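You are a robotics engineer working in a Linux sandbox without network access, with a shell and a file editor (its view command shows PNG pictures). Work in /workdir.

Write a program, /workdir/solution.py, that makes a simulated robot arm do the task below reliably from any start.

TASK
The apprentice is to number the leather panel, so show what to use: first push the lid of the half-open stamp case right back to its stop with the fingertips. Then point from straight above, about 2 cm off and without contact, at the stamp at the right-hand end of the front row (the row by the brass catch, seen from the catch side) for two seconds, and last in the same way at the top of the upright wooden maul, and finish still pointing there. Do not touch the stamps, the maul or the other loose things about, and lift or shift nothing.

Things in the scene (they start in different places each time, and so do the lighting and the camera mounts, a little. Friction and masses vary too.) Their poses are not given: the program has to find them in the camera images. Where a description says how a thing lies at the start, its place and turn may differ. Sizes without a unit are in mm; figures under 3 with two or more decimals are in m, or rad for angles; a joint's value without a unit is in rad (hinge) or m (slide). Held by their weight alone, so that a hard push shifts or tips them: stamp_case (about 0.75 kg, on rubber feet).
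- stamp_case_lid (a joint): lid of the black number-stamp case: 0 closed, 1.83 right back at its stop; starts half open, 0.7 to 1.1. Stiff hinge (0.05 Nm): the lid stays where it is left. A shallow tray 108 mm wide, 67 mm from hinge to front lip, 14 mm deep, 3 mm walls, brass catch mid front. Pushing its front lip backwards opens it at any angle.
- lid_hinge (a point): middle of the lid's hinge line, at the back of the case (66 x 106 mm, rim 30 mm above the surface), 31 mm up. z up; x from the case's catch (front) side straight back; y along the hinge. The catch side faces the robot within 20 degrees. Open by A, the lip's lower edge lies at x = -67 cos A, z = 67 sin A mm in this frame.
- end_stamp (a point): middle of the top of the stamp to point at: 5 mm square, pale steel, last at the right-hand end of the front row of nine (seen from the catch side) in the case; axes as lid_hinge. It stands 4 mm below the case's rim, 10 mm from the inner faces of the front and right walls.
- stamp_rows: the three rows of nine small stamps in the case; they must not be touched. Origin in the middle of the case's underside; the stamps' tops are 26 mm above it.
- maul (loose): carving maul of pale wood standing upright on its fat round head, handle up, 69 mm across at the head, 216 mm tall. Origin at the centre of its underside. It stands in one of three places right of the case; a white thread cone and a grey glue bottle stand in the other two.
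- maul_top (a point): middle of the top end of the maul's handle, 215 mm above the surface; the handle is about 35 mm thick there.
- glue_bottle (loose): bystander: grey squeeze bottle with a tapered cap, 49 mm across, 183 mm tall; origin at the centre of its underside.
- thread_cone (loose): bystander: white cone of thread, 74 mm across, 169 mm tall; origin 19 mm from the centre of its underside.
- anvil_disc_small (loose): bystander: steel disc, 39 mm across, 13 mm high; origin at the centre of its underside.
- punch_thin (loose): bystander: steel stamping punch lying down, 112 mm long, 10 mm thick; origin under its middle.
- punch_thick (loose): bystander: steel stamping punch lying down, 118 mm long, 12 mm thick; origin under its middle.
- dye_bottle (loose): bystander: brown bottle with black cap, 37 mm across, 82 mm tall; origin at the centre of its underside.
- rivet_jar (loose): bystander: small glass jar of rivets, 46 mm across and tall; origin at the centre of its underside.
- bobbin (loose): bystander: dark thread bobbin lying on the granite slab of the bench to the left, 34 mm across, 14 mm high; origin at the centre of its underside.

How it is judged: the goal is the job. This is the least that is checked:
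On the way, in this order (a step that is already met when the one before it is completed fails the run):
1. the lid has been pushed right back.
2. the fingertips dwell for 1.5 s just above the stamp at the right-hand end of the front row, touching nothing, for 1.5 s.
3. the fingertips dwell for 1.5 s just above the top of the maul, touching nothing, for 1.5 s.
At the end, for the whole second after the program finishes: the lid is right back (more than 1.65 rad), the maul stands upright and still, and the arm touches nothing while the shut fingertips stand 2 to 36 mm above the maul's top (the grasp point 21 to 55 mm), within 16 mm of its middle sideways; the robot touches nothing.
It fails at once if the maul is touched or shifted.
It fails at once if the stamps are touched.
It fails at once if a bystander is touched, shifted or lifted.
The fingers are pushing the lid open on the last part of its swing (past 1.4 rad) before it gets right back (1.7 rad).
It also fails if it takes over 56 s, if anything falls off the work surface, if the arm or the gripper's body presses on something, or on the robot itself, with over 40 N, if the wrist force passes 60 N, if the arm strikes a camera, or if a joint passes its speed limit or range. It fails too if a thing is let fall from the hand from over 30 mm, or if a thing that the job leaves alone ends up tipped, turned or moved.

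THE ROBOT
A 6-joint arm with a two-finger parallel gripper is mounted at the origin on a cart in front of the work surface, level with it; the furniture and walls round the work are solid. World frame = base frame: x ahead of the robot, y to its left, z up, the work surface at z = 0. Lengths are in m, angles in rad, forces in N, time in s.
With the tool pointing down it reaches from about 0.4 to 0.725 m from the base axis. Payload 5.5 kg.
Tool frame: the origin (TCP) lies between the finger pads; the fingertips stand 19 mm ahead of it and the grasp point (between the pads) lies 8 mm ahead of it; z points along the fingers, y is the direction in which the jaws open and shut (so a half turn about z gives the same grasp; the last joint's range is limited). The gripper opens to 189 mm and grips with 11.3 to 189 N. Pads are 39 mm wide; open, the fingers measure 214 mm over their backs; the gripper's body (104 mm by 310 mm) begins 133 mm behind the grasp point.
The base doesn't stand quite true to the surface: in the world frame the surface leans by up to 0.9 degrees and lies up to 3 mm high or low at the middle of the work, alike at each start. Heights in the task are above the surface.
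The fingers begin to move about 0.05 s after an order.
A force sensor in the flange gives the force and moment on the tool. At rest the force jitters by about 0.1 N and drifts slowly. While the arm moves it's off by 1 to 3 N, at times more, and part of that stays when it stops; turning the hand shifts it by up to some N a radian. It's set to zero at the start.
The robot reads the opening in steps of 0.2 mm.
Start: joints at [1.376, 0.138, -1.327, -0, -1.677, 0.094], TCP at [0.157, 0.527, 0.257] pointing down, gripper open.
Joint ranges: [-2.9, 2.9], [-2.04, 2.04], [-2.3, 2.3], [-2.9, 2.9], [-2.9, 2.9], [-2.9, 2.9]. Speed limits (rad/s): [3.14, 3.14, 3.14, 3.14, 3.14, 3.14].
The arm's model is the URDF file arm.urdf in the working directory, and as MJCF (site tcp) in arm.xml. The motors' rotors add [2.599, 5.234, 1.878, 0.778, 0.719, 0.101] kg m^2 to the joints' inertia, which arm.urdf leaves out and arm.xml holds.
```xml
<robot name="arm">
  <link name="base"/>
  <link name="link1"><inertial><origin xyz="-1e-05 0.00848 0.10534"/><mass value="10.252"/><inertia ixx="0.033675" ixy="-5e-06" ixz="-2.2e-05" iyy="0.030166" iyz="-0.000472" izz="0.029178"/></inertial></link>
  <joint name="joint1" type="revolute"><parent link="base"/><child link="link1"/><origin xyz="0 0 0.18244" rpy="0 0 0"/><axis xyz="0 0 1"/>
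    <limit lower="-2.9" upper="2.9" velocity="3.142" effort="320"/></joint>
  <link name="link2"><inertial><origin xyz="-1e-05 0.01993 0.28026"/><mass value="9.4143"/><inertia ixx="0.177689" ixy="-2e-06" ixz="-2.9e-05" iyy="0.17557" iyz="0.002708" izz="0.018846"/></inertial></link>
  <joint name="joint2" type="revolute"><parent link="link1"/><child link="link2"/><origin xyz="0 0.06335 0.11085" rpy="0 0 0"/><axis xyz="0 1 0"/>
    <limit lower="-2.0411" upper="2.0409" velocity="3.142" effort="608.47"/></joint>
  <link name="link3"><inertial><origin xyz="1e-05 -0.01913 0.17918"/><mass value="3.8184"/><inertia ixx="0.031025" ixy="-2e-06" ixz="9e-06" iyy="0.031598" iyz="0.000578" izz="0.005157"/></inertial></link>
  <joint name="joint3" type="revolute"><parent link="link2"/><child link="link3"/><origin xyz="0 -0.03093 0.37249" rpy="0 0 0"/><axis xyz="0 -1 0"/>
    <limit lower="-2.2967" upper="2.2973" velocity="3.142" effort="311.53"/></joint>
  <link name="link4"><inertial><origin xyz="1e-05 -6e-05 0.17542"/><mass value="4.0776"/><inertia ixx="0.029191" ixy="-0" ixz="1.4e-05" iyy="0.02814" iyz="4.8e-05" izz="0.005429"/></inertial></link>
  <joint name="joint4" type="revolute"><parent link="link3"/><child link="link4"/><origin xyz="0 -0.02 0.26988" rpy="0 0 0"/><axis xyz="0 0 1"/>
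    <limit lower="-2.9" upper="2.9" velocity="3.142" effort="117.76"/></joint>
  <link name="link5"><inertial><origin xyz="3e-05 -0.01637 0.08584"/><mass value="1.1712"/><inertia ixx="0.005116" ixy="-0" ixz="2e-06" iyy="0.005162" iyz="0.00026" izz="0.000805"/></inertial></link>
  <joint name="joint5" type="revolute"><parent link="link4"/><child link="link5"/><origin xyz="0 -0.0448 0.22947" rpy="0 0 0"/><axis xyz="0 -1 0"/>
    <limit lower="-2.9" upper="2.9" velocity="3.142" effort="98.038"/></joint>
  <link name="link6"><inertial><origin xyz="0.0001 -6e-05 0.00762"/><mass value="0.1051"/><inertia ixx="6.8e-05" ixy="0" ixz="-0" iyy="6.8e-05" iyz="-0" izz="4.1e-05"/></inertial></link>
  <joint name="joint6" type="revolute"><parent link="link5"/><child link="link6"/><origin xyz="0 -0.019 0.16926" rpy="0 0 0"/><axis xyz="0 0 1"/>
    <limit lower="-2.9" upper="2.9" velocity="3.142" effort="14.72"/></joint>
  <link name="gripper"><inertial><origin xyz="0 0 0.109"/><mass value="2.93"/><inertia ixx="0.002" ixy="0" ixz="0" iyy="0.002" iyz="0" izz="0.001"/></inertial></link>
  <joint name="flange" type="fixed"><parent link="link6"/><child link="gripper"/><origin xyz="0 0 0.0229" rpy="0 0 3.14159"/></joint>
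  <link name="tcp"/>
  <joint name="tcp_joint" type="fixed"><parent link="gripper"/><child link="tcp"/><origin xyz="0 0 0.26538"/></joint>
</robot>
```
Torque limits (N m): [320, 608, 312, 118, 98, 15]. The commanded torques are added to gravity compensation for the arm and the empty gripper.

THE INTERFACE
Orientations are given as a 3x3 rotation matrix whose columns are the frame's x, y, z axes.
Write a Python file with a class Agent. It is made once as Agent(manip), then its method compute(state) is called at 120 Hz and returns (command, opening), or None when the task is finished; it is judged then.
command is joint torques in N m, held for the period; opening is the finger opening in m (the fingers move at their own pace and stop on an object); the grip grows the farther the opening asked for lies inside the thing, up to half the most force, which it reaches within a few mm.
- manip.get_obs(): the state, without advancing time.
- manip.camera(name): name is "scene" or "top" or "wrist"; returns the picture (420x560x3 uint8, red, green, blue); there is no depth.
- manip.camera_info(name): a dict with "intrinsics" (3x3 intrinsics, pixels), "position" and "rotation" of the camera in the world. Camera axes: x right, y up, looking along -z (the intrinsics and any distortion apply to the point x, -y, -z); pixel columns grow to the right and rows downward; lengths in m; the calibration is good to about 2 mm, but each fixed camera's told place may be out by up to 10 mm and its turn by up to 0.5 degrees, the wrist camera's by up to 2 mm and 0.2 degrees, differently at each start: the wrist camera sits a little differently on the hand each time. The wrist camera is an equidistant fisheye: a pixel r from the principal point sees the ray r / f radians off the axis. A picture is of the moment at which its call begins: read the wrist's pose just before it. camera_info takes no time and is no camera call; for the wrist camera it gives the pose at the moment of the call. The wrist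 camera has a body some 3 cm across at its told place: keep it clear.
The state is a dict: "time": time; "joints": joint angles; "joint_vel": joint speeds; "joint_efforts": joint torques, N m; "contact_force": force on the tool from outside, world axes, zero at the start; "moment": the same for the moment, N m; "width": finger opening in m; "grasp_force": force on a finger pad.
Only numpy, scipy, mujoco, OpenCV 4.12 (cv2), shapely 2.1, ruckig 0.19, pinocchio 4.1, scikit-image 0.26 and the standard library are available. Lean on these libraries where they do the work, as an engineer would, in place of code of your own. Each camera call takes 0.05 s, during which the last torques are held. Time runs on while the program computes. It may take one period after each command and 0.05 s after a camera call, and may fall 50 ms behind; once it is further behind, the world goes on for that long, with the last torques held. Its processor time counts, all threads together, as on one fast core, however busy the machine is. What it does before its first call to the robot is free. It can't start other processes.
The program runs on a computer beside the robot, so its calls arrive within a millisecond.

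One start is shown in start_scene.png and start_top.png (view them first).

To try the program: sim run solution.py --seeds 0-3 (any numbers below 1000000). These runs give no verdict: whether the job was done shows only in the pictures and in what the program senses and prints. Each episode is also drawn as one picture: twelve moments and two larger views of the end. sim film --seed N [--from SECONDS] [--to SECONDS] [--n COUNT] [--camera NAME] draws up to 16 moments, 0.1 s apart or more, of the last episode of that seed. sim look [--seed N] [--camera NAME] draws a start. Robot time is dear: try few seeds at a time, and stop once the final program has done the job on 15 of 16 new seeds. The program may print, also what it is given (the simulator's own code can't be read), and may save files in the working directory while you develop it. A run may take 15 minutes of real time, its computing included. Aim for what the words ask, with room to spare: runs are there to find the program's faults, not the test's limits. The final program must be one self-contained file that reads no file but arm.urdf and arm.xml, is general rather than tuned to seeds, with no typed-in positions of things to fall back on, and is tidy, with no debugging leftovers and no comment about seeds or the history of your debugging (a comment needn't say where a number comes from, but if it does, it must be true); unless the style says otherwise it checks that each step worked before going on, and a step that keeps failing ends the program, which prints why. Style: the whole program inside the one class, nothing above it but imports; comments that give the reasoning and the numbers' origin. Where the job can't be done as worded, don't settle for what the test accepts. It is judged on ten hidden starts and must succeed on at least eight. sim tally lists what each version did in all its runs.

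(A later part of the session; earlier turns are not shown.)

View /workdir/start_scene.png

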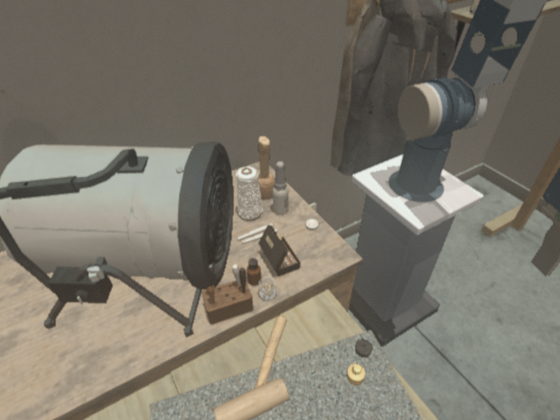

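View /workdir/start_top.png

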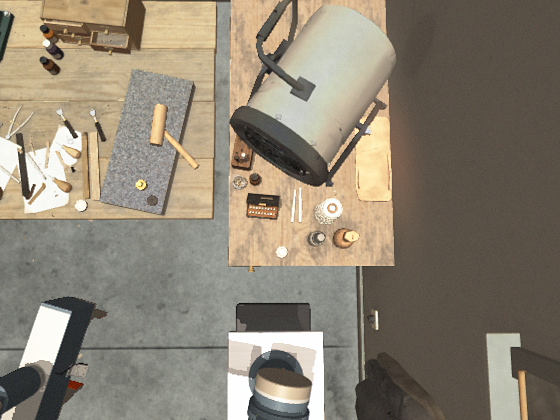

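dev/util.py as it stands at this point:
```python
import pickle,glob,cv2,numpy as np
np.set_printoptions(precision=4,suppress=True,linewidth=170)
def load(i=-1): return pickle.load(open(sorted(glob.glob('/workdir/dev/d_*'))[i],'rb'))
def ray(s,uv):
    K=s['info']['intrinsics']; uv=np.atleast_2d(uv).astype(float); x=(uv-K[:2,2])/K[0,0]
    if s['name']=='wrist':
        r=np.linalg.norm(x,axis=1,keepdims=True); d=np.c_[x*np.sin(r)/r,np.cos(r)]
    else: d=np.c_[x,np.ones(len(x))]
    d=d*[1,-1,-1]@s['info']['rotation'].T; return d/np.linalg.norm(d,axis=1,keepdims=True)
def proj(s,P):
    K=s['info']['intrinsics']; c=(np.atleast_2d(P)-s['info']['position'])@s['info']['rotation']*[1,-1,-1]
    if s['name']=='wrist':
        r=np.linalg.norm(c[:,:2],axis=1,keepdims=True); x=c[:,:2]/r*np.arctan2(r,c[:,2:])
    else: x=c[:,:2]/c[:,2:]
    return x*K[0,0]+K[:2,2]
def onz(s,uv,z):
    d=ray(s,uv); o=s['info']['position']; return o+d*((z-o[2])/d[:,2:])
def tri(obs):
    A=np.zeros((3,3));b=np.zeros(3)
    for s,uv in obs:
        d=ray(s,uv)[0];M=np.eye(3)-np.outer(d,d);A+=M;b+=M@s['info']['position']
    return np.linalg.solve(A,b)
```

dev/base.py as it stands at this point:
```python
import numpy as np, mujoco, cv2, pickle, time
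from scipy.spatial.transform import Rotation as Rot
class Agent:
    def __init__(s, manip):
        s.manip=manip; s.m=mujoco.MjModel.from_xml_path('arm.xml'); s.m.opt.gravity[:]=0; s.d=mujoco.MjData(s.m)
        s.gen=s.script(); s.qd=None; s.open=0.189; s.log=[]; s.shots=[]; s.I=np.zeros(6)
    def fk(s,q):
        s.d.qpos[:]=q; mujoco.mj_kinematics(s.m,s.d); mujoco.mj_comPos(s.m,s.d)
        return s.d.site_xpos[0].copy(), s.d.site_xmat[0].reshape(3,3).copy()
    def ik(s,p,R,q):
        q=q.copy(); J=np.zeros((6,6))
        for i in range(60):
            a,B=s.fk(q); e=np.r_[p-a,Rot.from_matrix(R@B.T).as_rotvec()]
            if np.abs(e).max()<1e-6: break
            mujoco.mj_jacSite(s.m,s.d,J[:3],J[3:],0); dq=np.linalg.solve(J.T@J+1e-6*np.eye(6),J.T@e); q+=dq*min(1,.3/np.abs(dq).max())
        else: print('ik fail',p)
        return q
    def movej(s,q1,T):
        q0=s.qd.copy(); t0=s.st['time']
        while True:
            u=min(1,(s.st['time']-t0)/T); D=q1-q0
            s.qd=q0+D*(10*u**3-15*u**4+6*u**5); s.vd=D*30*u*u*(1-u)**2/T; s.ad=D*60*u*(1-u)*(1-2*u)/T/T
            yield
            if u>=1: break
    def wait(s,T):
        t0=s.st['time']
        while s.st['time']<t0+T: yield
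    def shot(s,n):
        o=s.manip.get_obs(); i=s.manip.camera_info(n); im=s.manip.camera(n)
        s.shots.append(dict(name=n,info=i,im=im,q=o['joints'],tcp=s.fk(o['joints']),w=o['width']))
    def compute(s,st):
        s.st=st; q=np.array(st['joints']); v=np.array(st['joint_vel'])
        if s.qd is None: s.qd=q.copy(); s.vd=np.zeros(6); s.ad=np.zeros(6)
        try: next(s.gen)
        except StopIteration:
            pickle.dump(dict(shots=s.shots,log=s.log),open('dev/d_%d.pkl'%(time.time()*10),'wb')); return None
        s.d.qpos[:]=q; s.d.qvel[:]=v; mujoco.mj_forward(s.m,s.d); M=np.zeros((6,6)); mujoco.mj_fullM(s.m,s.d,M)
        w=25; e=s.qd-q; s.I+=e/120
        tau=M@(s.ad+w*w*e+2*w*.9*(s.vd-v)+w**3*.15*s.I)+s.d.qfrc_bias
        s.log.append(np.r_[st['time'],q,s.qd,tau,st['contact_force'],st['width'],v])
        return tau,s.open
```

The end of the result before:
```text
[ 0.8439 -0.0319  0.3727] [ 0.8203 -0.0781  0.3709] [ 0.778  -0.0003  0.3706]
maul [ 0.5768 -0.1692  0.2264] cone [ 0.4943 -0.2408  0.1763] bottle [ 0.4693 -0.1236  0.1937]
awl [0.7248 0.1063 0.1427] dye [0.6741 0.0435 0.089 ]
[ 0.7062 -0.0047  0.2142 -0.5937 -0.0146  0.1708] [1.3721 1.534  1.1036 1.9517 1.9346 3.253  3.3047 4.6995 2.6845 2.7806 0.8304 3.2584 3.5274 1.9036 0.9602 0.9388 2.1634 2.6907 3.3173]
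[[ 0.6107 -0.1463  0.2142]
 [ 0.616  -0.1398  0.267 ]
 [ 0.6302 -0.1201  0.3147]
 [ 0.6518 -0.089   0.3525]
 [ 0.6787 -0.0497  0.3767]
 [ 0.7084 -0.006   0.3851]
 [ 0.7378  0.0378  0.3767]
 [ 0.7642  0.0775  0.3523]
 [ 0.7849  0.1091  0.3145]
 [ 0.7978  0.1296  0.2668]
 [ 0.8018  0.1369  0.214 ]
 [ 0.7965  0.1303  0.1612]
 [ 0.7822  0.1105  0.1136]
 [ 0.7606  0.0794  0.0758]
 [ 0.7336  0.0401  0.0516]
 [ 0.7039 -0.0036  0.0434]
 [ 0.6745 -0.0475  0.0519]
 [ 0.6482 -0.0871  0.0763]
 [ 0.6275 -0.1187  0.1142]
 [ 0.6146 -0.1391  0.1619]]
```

```bash
cd /workdir; for s in $(seq 10 33); do f=$(sim look --seed $s --camera top | awk '{print $2}'); cp $f dev/top_$s.png; done; python -c "
import cv2,numpy as np
L=[cv2.resize(cv2.imread(f'dev/top_{s}.png')[130:280,220:420],None,fx=1.6,fy=1.6,interpolation=cv2.INTER_CUBIC) for s in range(10,34)]
cv2.imwrite('/tmp/a.png',np.vstack([np.hstack(L[i:i+6]) for i in range(0,24,6)]))"
```

View /tmp/a.png

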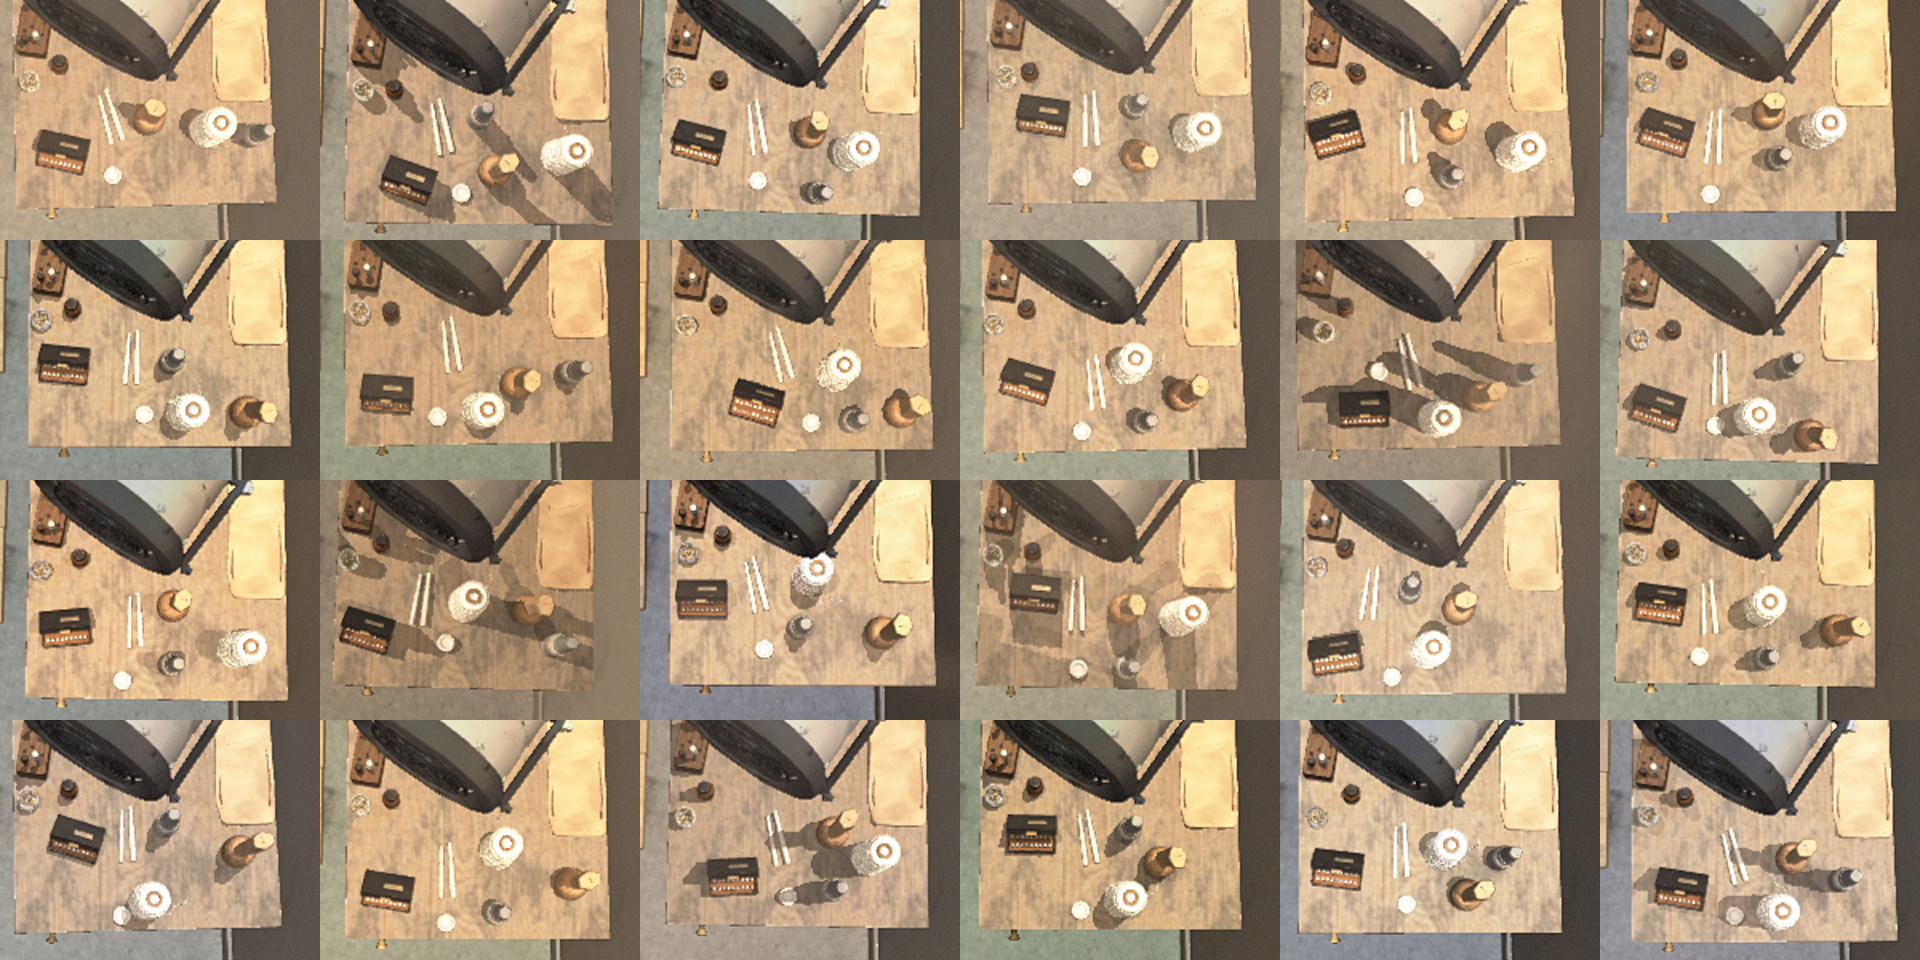

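```bash
cd /workdir; python - <<'E'
s=open('dev/base.py').read()
s=s.replace("w=25;","w=40;").replace("+s.d.qfrc_bias","+s.d.qfrc_bias+np.array([15,20,18,3,3,.5])*np.clip(s.vd/.004,-1,1)")
s=s.replace("    def wait(","""    def go(s,p,psi,T):
        c,n=np.cos(np.radians(psi)),np.sin(np.radians(psi)); R=np.array([[c,n,0],[n,-c,0],[0,0,-1]])
        a=np.arctan2(p[1],p[0]); q=np.array([a,.2,-1.1,0,-1.8,a-np.radians(psi)])
        yield from s.movej(s.ik(np.array(p),R,q),T)
        yield from s.wait(.25)
    def wait(""")
open('dev/base.py','w').write(s)
E
cat dev/base.py > dev/r2.py; cat >> dev/r2.py <<'E'
    def script(s):
        s.shot('top'); yield; s.shot('scene'); yield
        yield from s.go([.25,.45,.31],90,1)
        for p,psi,T in [([.46,.04,.3],90,1.6),([.46,-.16,.3],90,1),([.48,-.18,.3],140,1),([.48,.05,.3],160,1),([.46,.05,.3],0,2.2),([.46,-.18,.3],0,1),([.46,0,.3],-90,1.6)]:
            yield from s.go(p,psi,T); s.shot('wrist'); yield
        s.open=0
        yield from s.go([.44,.15,.3],-33,1.2); s.shot('wrist'); yield;s.shot('scene'); yield
        yield from s.go([.44,.15,.3],57,1.5); s.shot('wrist'); yield;s.shot('scene'); yield
E
sim run dev/r2.py --seeds 23-25; ls dev/d_*; cd dev; python -c "
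from util import *
D=load(1)
I=[s['im'][...,::-1] for s in D['shots']][2:]+[D['shots'][0]['im'][...,::-1]]
cv2.imwrite('/tmp/a.png',np.vstack([np.hstack(I[i:i+3]) for i in range(0,12,3)]))
"
```

View /tmp/a.png

```text
seed 23: ran (17.77 s)
  peaks (forces smoothed over 0.04 s; joint_speed as a share of its limit): {'wrist_N': 4.1, 'joint_speed': 0.76}
seed 24: ran (17.77 s)
  peaks (forces smoothed over 0.04 s; joint_speed as a share of its limit): {'wrist_N': 4.21, 'joint_speed': 0.76}
seed 25: ran (17.77 s)
  peaks (forces smoothed over 0.04 s; joint_speed as a share of its limit): {'wrist_N': 4.1, 'joint_speed': 0.76}
seed 23 drawn, picture: /workdir/pics/film_5_23.png
seed 24 drawn, picture: /workdir/pics/film_5_24.png
seed 25 drawn, picture: /workdir/pics/film_5_25.png
3 run
dev/d_17992147591.pkl
dev/d_17992149917.pkl
dev/d_17992149921.pkl
dev/d_17992149924.pkl
```

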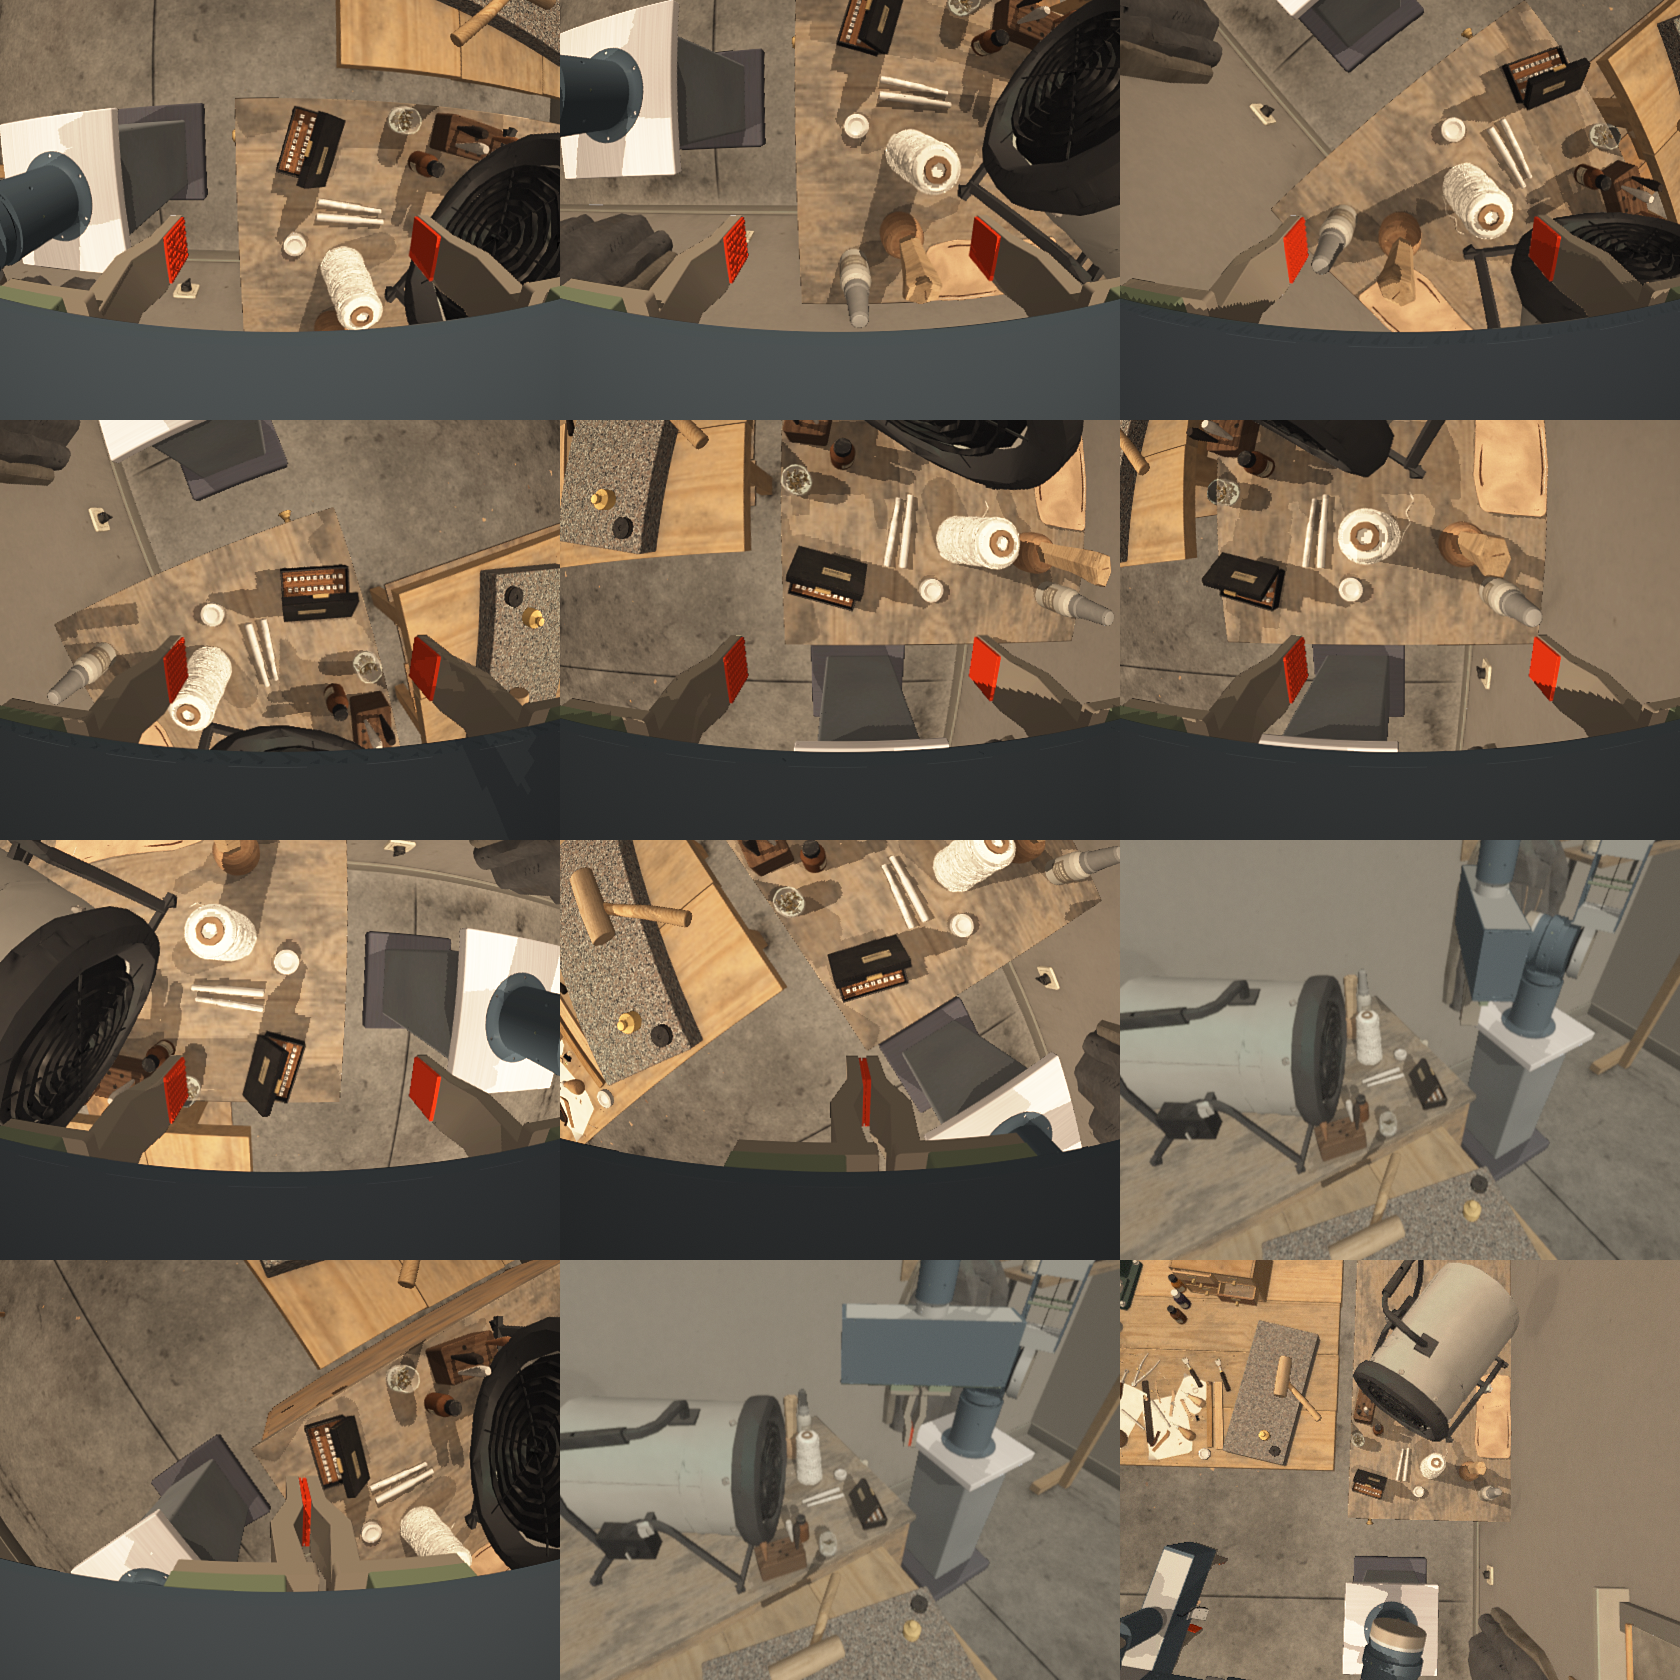

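```bash
cd /workdir/dev; cat >> util.py <<'E'
def rect(s,c,z,half,res):
    n=int(2*half/res); g=half-(np.arange(n)+.5)*res
    X,Y=np.meshgrid(c[0]+g,c[1]+g,indexing='ij'); uv=proj(s,np.c_[X.ravel(),Y.ravel(),np.full(X.size,z)]).reshape(n,n,2).astype('f4')
    return cv2.remap(s['im'],uv[...,0],uv[...,1],cv2.INTER_CUBIC)
def mosaic(I,n,f='/tmp/a.png'):
    I=list(I)+[np.zeros_like(I[0])]*(-len(I)%n)
    cv2.imwrite(f,np.vstack([np.hstack(I[i:i+n]) for i in range(0,len(I),n)])[...,::-1])
E
python -c "
from util import *
I=[];J=[]
for k,c in zip((1,2,3),[(.49,.09),(.55,.08),(.55,.08)]):
    S=load(k)['shots']
    I+=[rect(S[i],c,.026,.09,.0004) for i in (2,5,6,8)]
    J+=[rect(S[i],(.53,-.22),.215,.16,.0008) for i in (0,3,4,7,8)]
mosaic(I,4);mosaic(J,5,'/tmp/b.png')
S=load(1)['shots']
mosaic([cv2.resize(S[i]['im'][200:340,x:x+140],None,fx=6,fy=6,interpolation=cv2.INTER_CUBIC) for i,x in((9,235),(11,235),(6,90),(6,390))],2,'/tmp/c.png')
import mujoco
L=np.array(load(1)['log']);print(np.abs(L[:,1:7]-L[:,7:13]).max(0))
for s in S: 
    i=np.abs(L[:,1:7]-s['q']).sum(1).argmin(); print((L[i,1:7]-L[i,7:13])*1e3,L[i,19:22])
m=mujoco.MjModel.from_xml_path('../arm.xml');d=mujoco.MjData(m)
from scipy.signal import savgol_filter
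for k in (1,2,3):
  L=np.array(load(k)['log']);A=savgol_filter(L[:,23:29],9,2,deriv=1,delta=1/120,axis=0);R=[];G=[]
  for r,a in zip(L,A):
    d.qpos[:]=r[1:7];d.qvel[:]=0;mujoco.mj_forward(m,d);g=d.qfrc_bias.copy();d.qvel[:]=r[23:29];d.qacc[:]=a;mujoco.mj_inverse(m,d);R.append(r[13:19]-d.qfrc_inverse+g);G.append(g)
  R=np.array(R);G=np.array(G)
  for j in range(6):
    v=L[:,23+j];ok=abs(v)>.02
    if ok.sum()>20:
      X=np.c_[np.sign(v),v,np.ones(len(v))][ok];x=np.linalg.lstsq(X,R[ok,j],rcond=None)[0];print(k,j,x,np.std(X@x-R[ok,j]),G[ok,j].mean())
"
```

View /tmp/a.png

View /tmp/b.png

View /tmp/c.png

```text
[0.0009 0.0009 0.002  0.0006 0.0013 0.002 ]
[0. 0. 0. 0. 0. 0.] [0. 0. 0.]
[-0.0013 -0.0046  0.0055  0.0012 -0.0004 -0.0026] [ 0.1567  0.1646 -0.1235]
[-0.1705  0.0104 -0.0303  0.1101 -0.1418 -0.6281] [-0.8541  3.3763 -0.1569]
[-0.1622  0.0075  0.0728  0.1071 -0.4305 -0.7592] [-0.9529  3.0946  0.0734]
[ 0.0615 -0.0233  0.0298  0.1055  0.4708 -1.4641] [-7.3359  7.0859  0.0943]
[ 0.1746 -0.0144 -0.047   0.1081 -0.2171  0.2375] [-9.7051  5.7511  0.031 ]
[ 0.0075  0.1634  0.159  -0.558  -0.1657  0.7021] [-3.6246 -8.9243  0.4787]
[-0.2367  0.0254  0.1249  0.422  -0.6121 -0.8753] [-3.8104 -8.3183 -0.1771]
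[-0.0004  0.0127 -0.002   0.4214  0.0128  1.1184] [-14.229   -6.0308  -0.4024]
[ 0.1266 -0.1439 -0.1151 -0.4149 -0.1693 -0.7807] [-7.9685 -9.6141 -0.2867]
[ 0.1259 -0.1439 -0.1154 -0.4135  0.0779 -0.7798] [-7.8851 -9.7232 -0.2231]
[ 0.1243  0.1169 -0.1145 -0.4138  0.133  -1.1527] [ 0.7604 -2.054  -0.2905]
[ 0.126   0.1164 -0.1149 -0.413   0.1334 -1.151 ] [ 0.4725 -2.1847 -0.3677]
1 0 [11.1693  6.1278 -0.0399] 0.3681662989384708 0.0
1 1 [22.8098 12.8912 -0.0848] 0.9215375477472648 -43.25792430599827
1 2 [23.3347  9.6171 -0.0103] 0.5030014392110168 44.35284704011062
1 4 [3.7423 1.8642 0.0036] 0.07953449044612285 -0.0036080880367024507
1 5 [0.6542 0.4579 0.0014] 0.029808335718349743 -1.9873473429501565e-09
2 0 [11.1694  6.127  -0.0412] 0.37275346572027146 0.0
2 1 [22.8039 12.9824 -0.0777] 0.8451254515138876 -43.263583268911795
2 2 [23.331   9.6751 -0.0064] 0.4483167020457856 44.35256704037326
2 4 [3.7432 1.8718 0.0054] 0.06845007747019781 -0.0035530054983783626
2 5 [0.6542 0.4579 0.0014] 0.029771675809715174 -1.8890259246690348e-10
3 0 [11.1713  6.1242 -0.0395] 0.36815702929390415 0.0
3 1 [22.7962 13.0154 -0.0865] 0.9064305175028616 -43.23825387118467
3 2 [23.3262  9.7131 -0.0038] 0.484901548303532 44.352536796175166
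3 4 [3.7424 1.8689 0.0041] 0.05370835258746863 -0.0036368125826688846
3 5 [0.6542 0.4579 0.0014] 0.02980280796245049 -1.2037990393540108e-09
```

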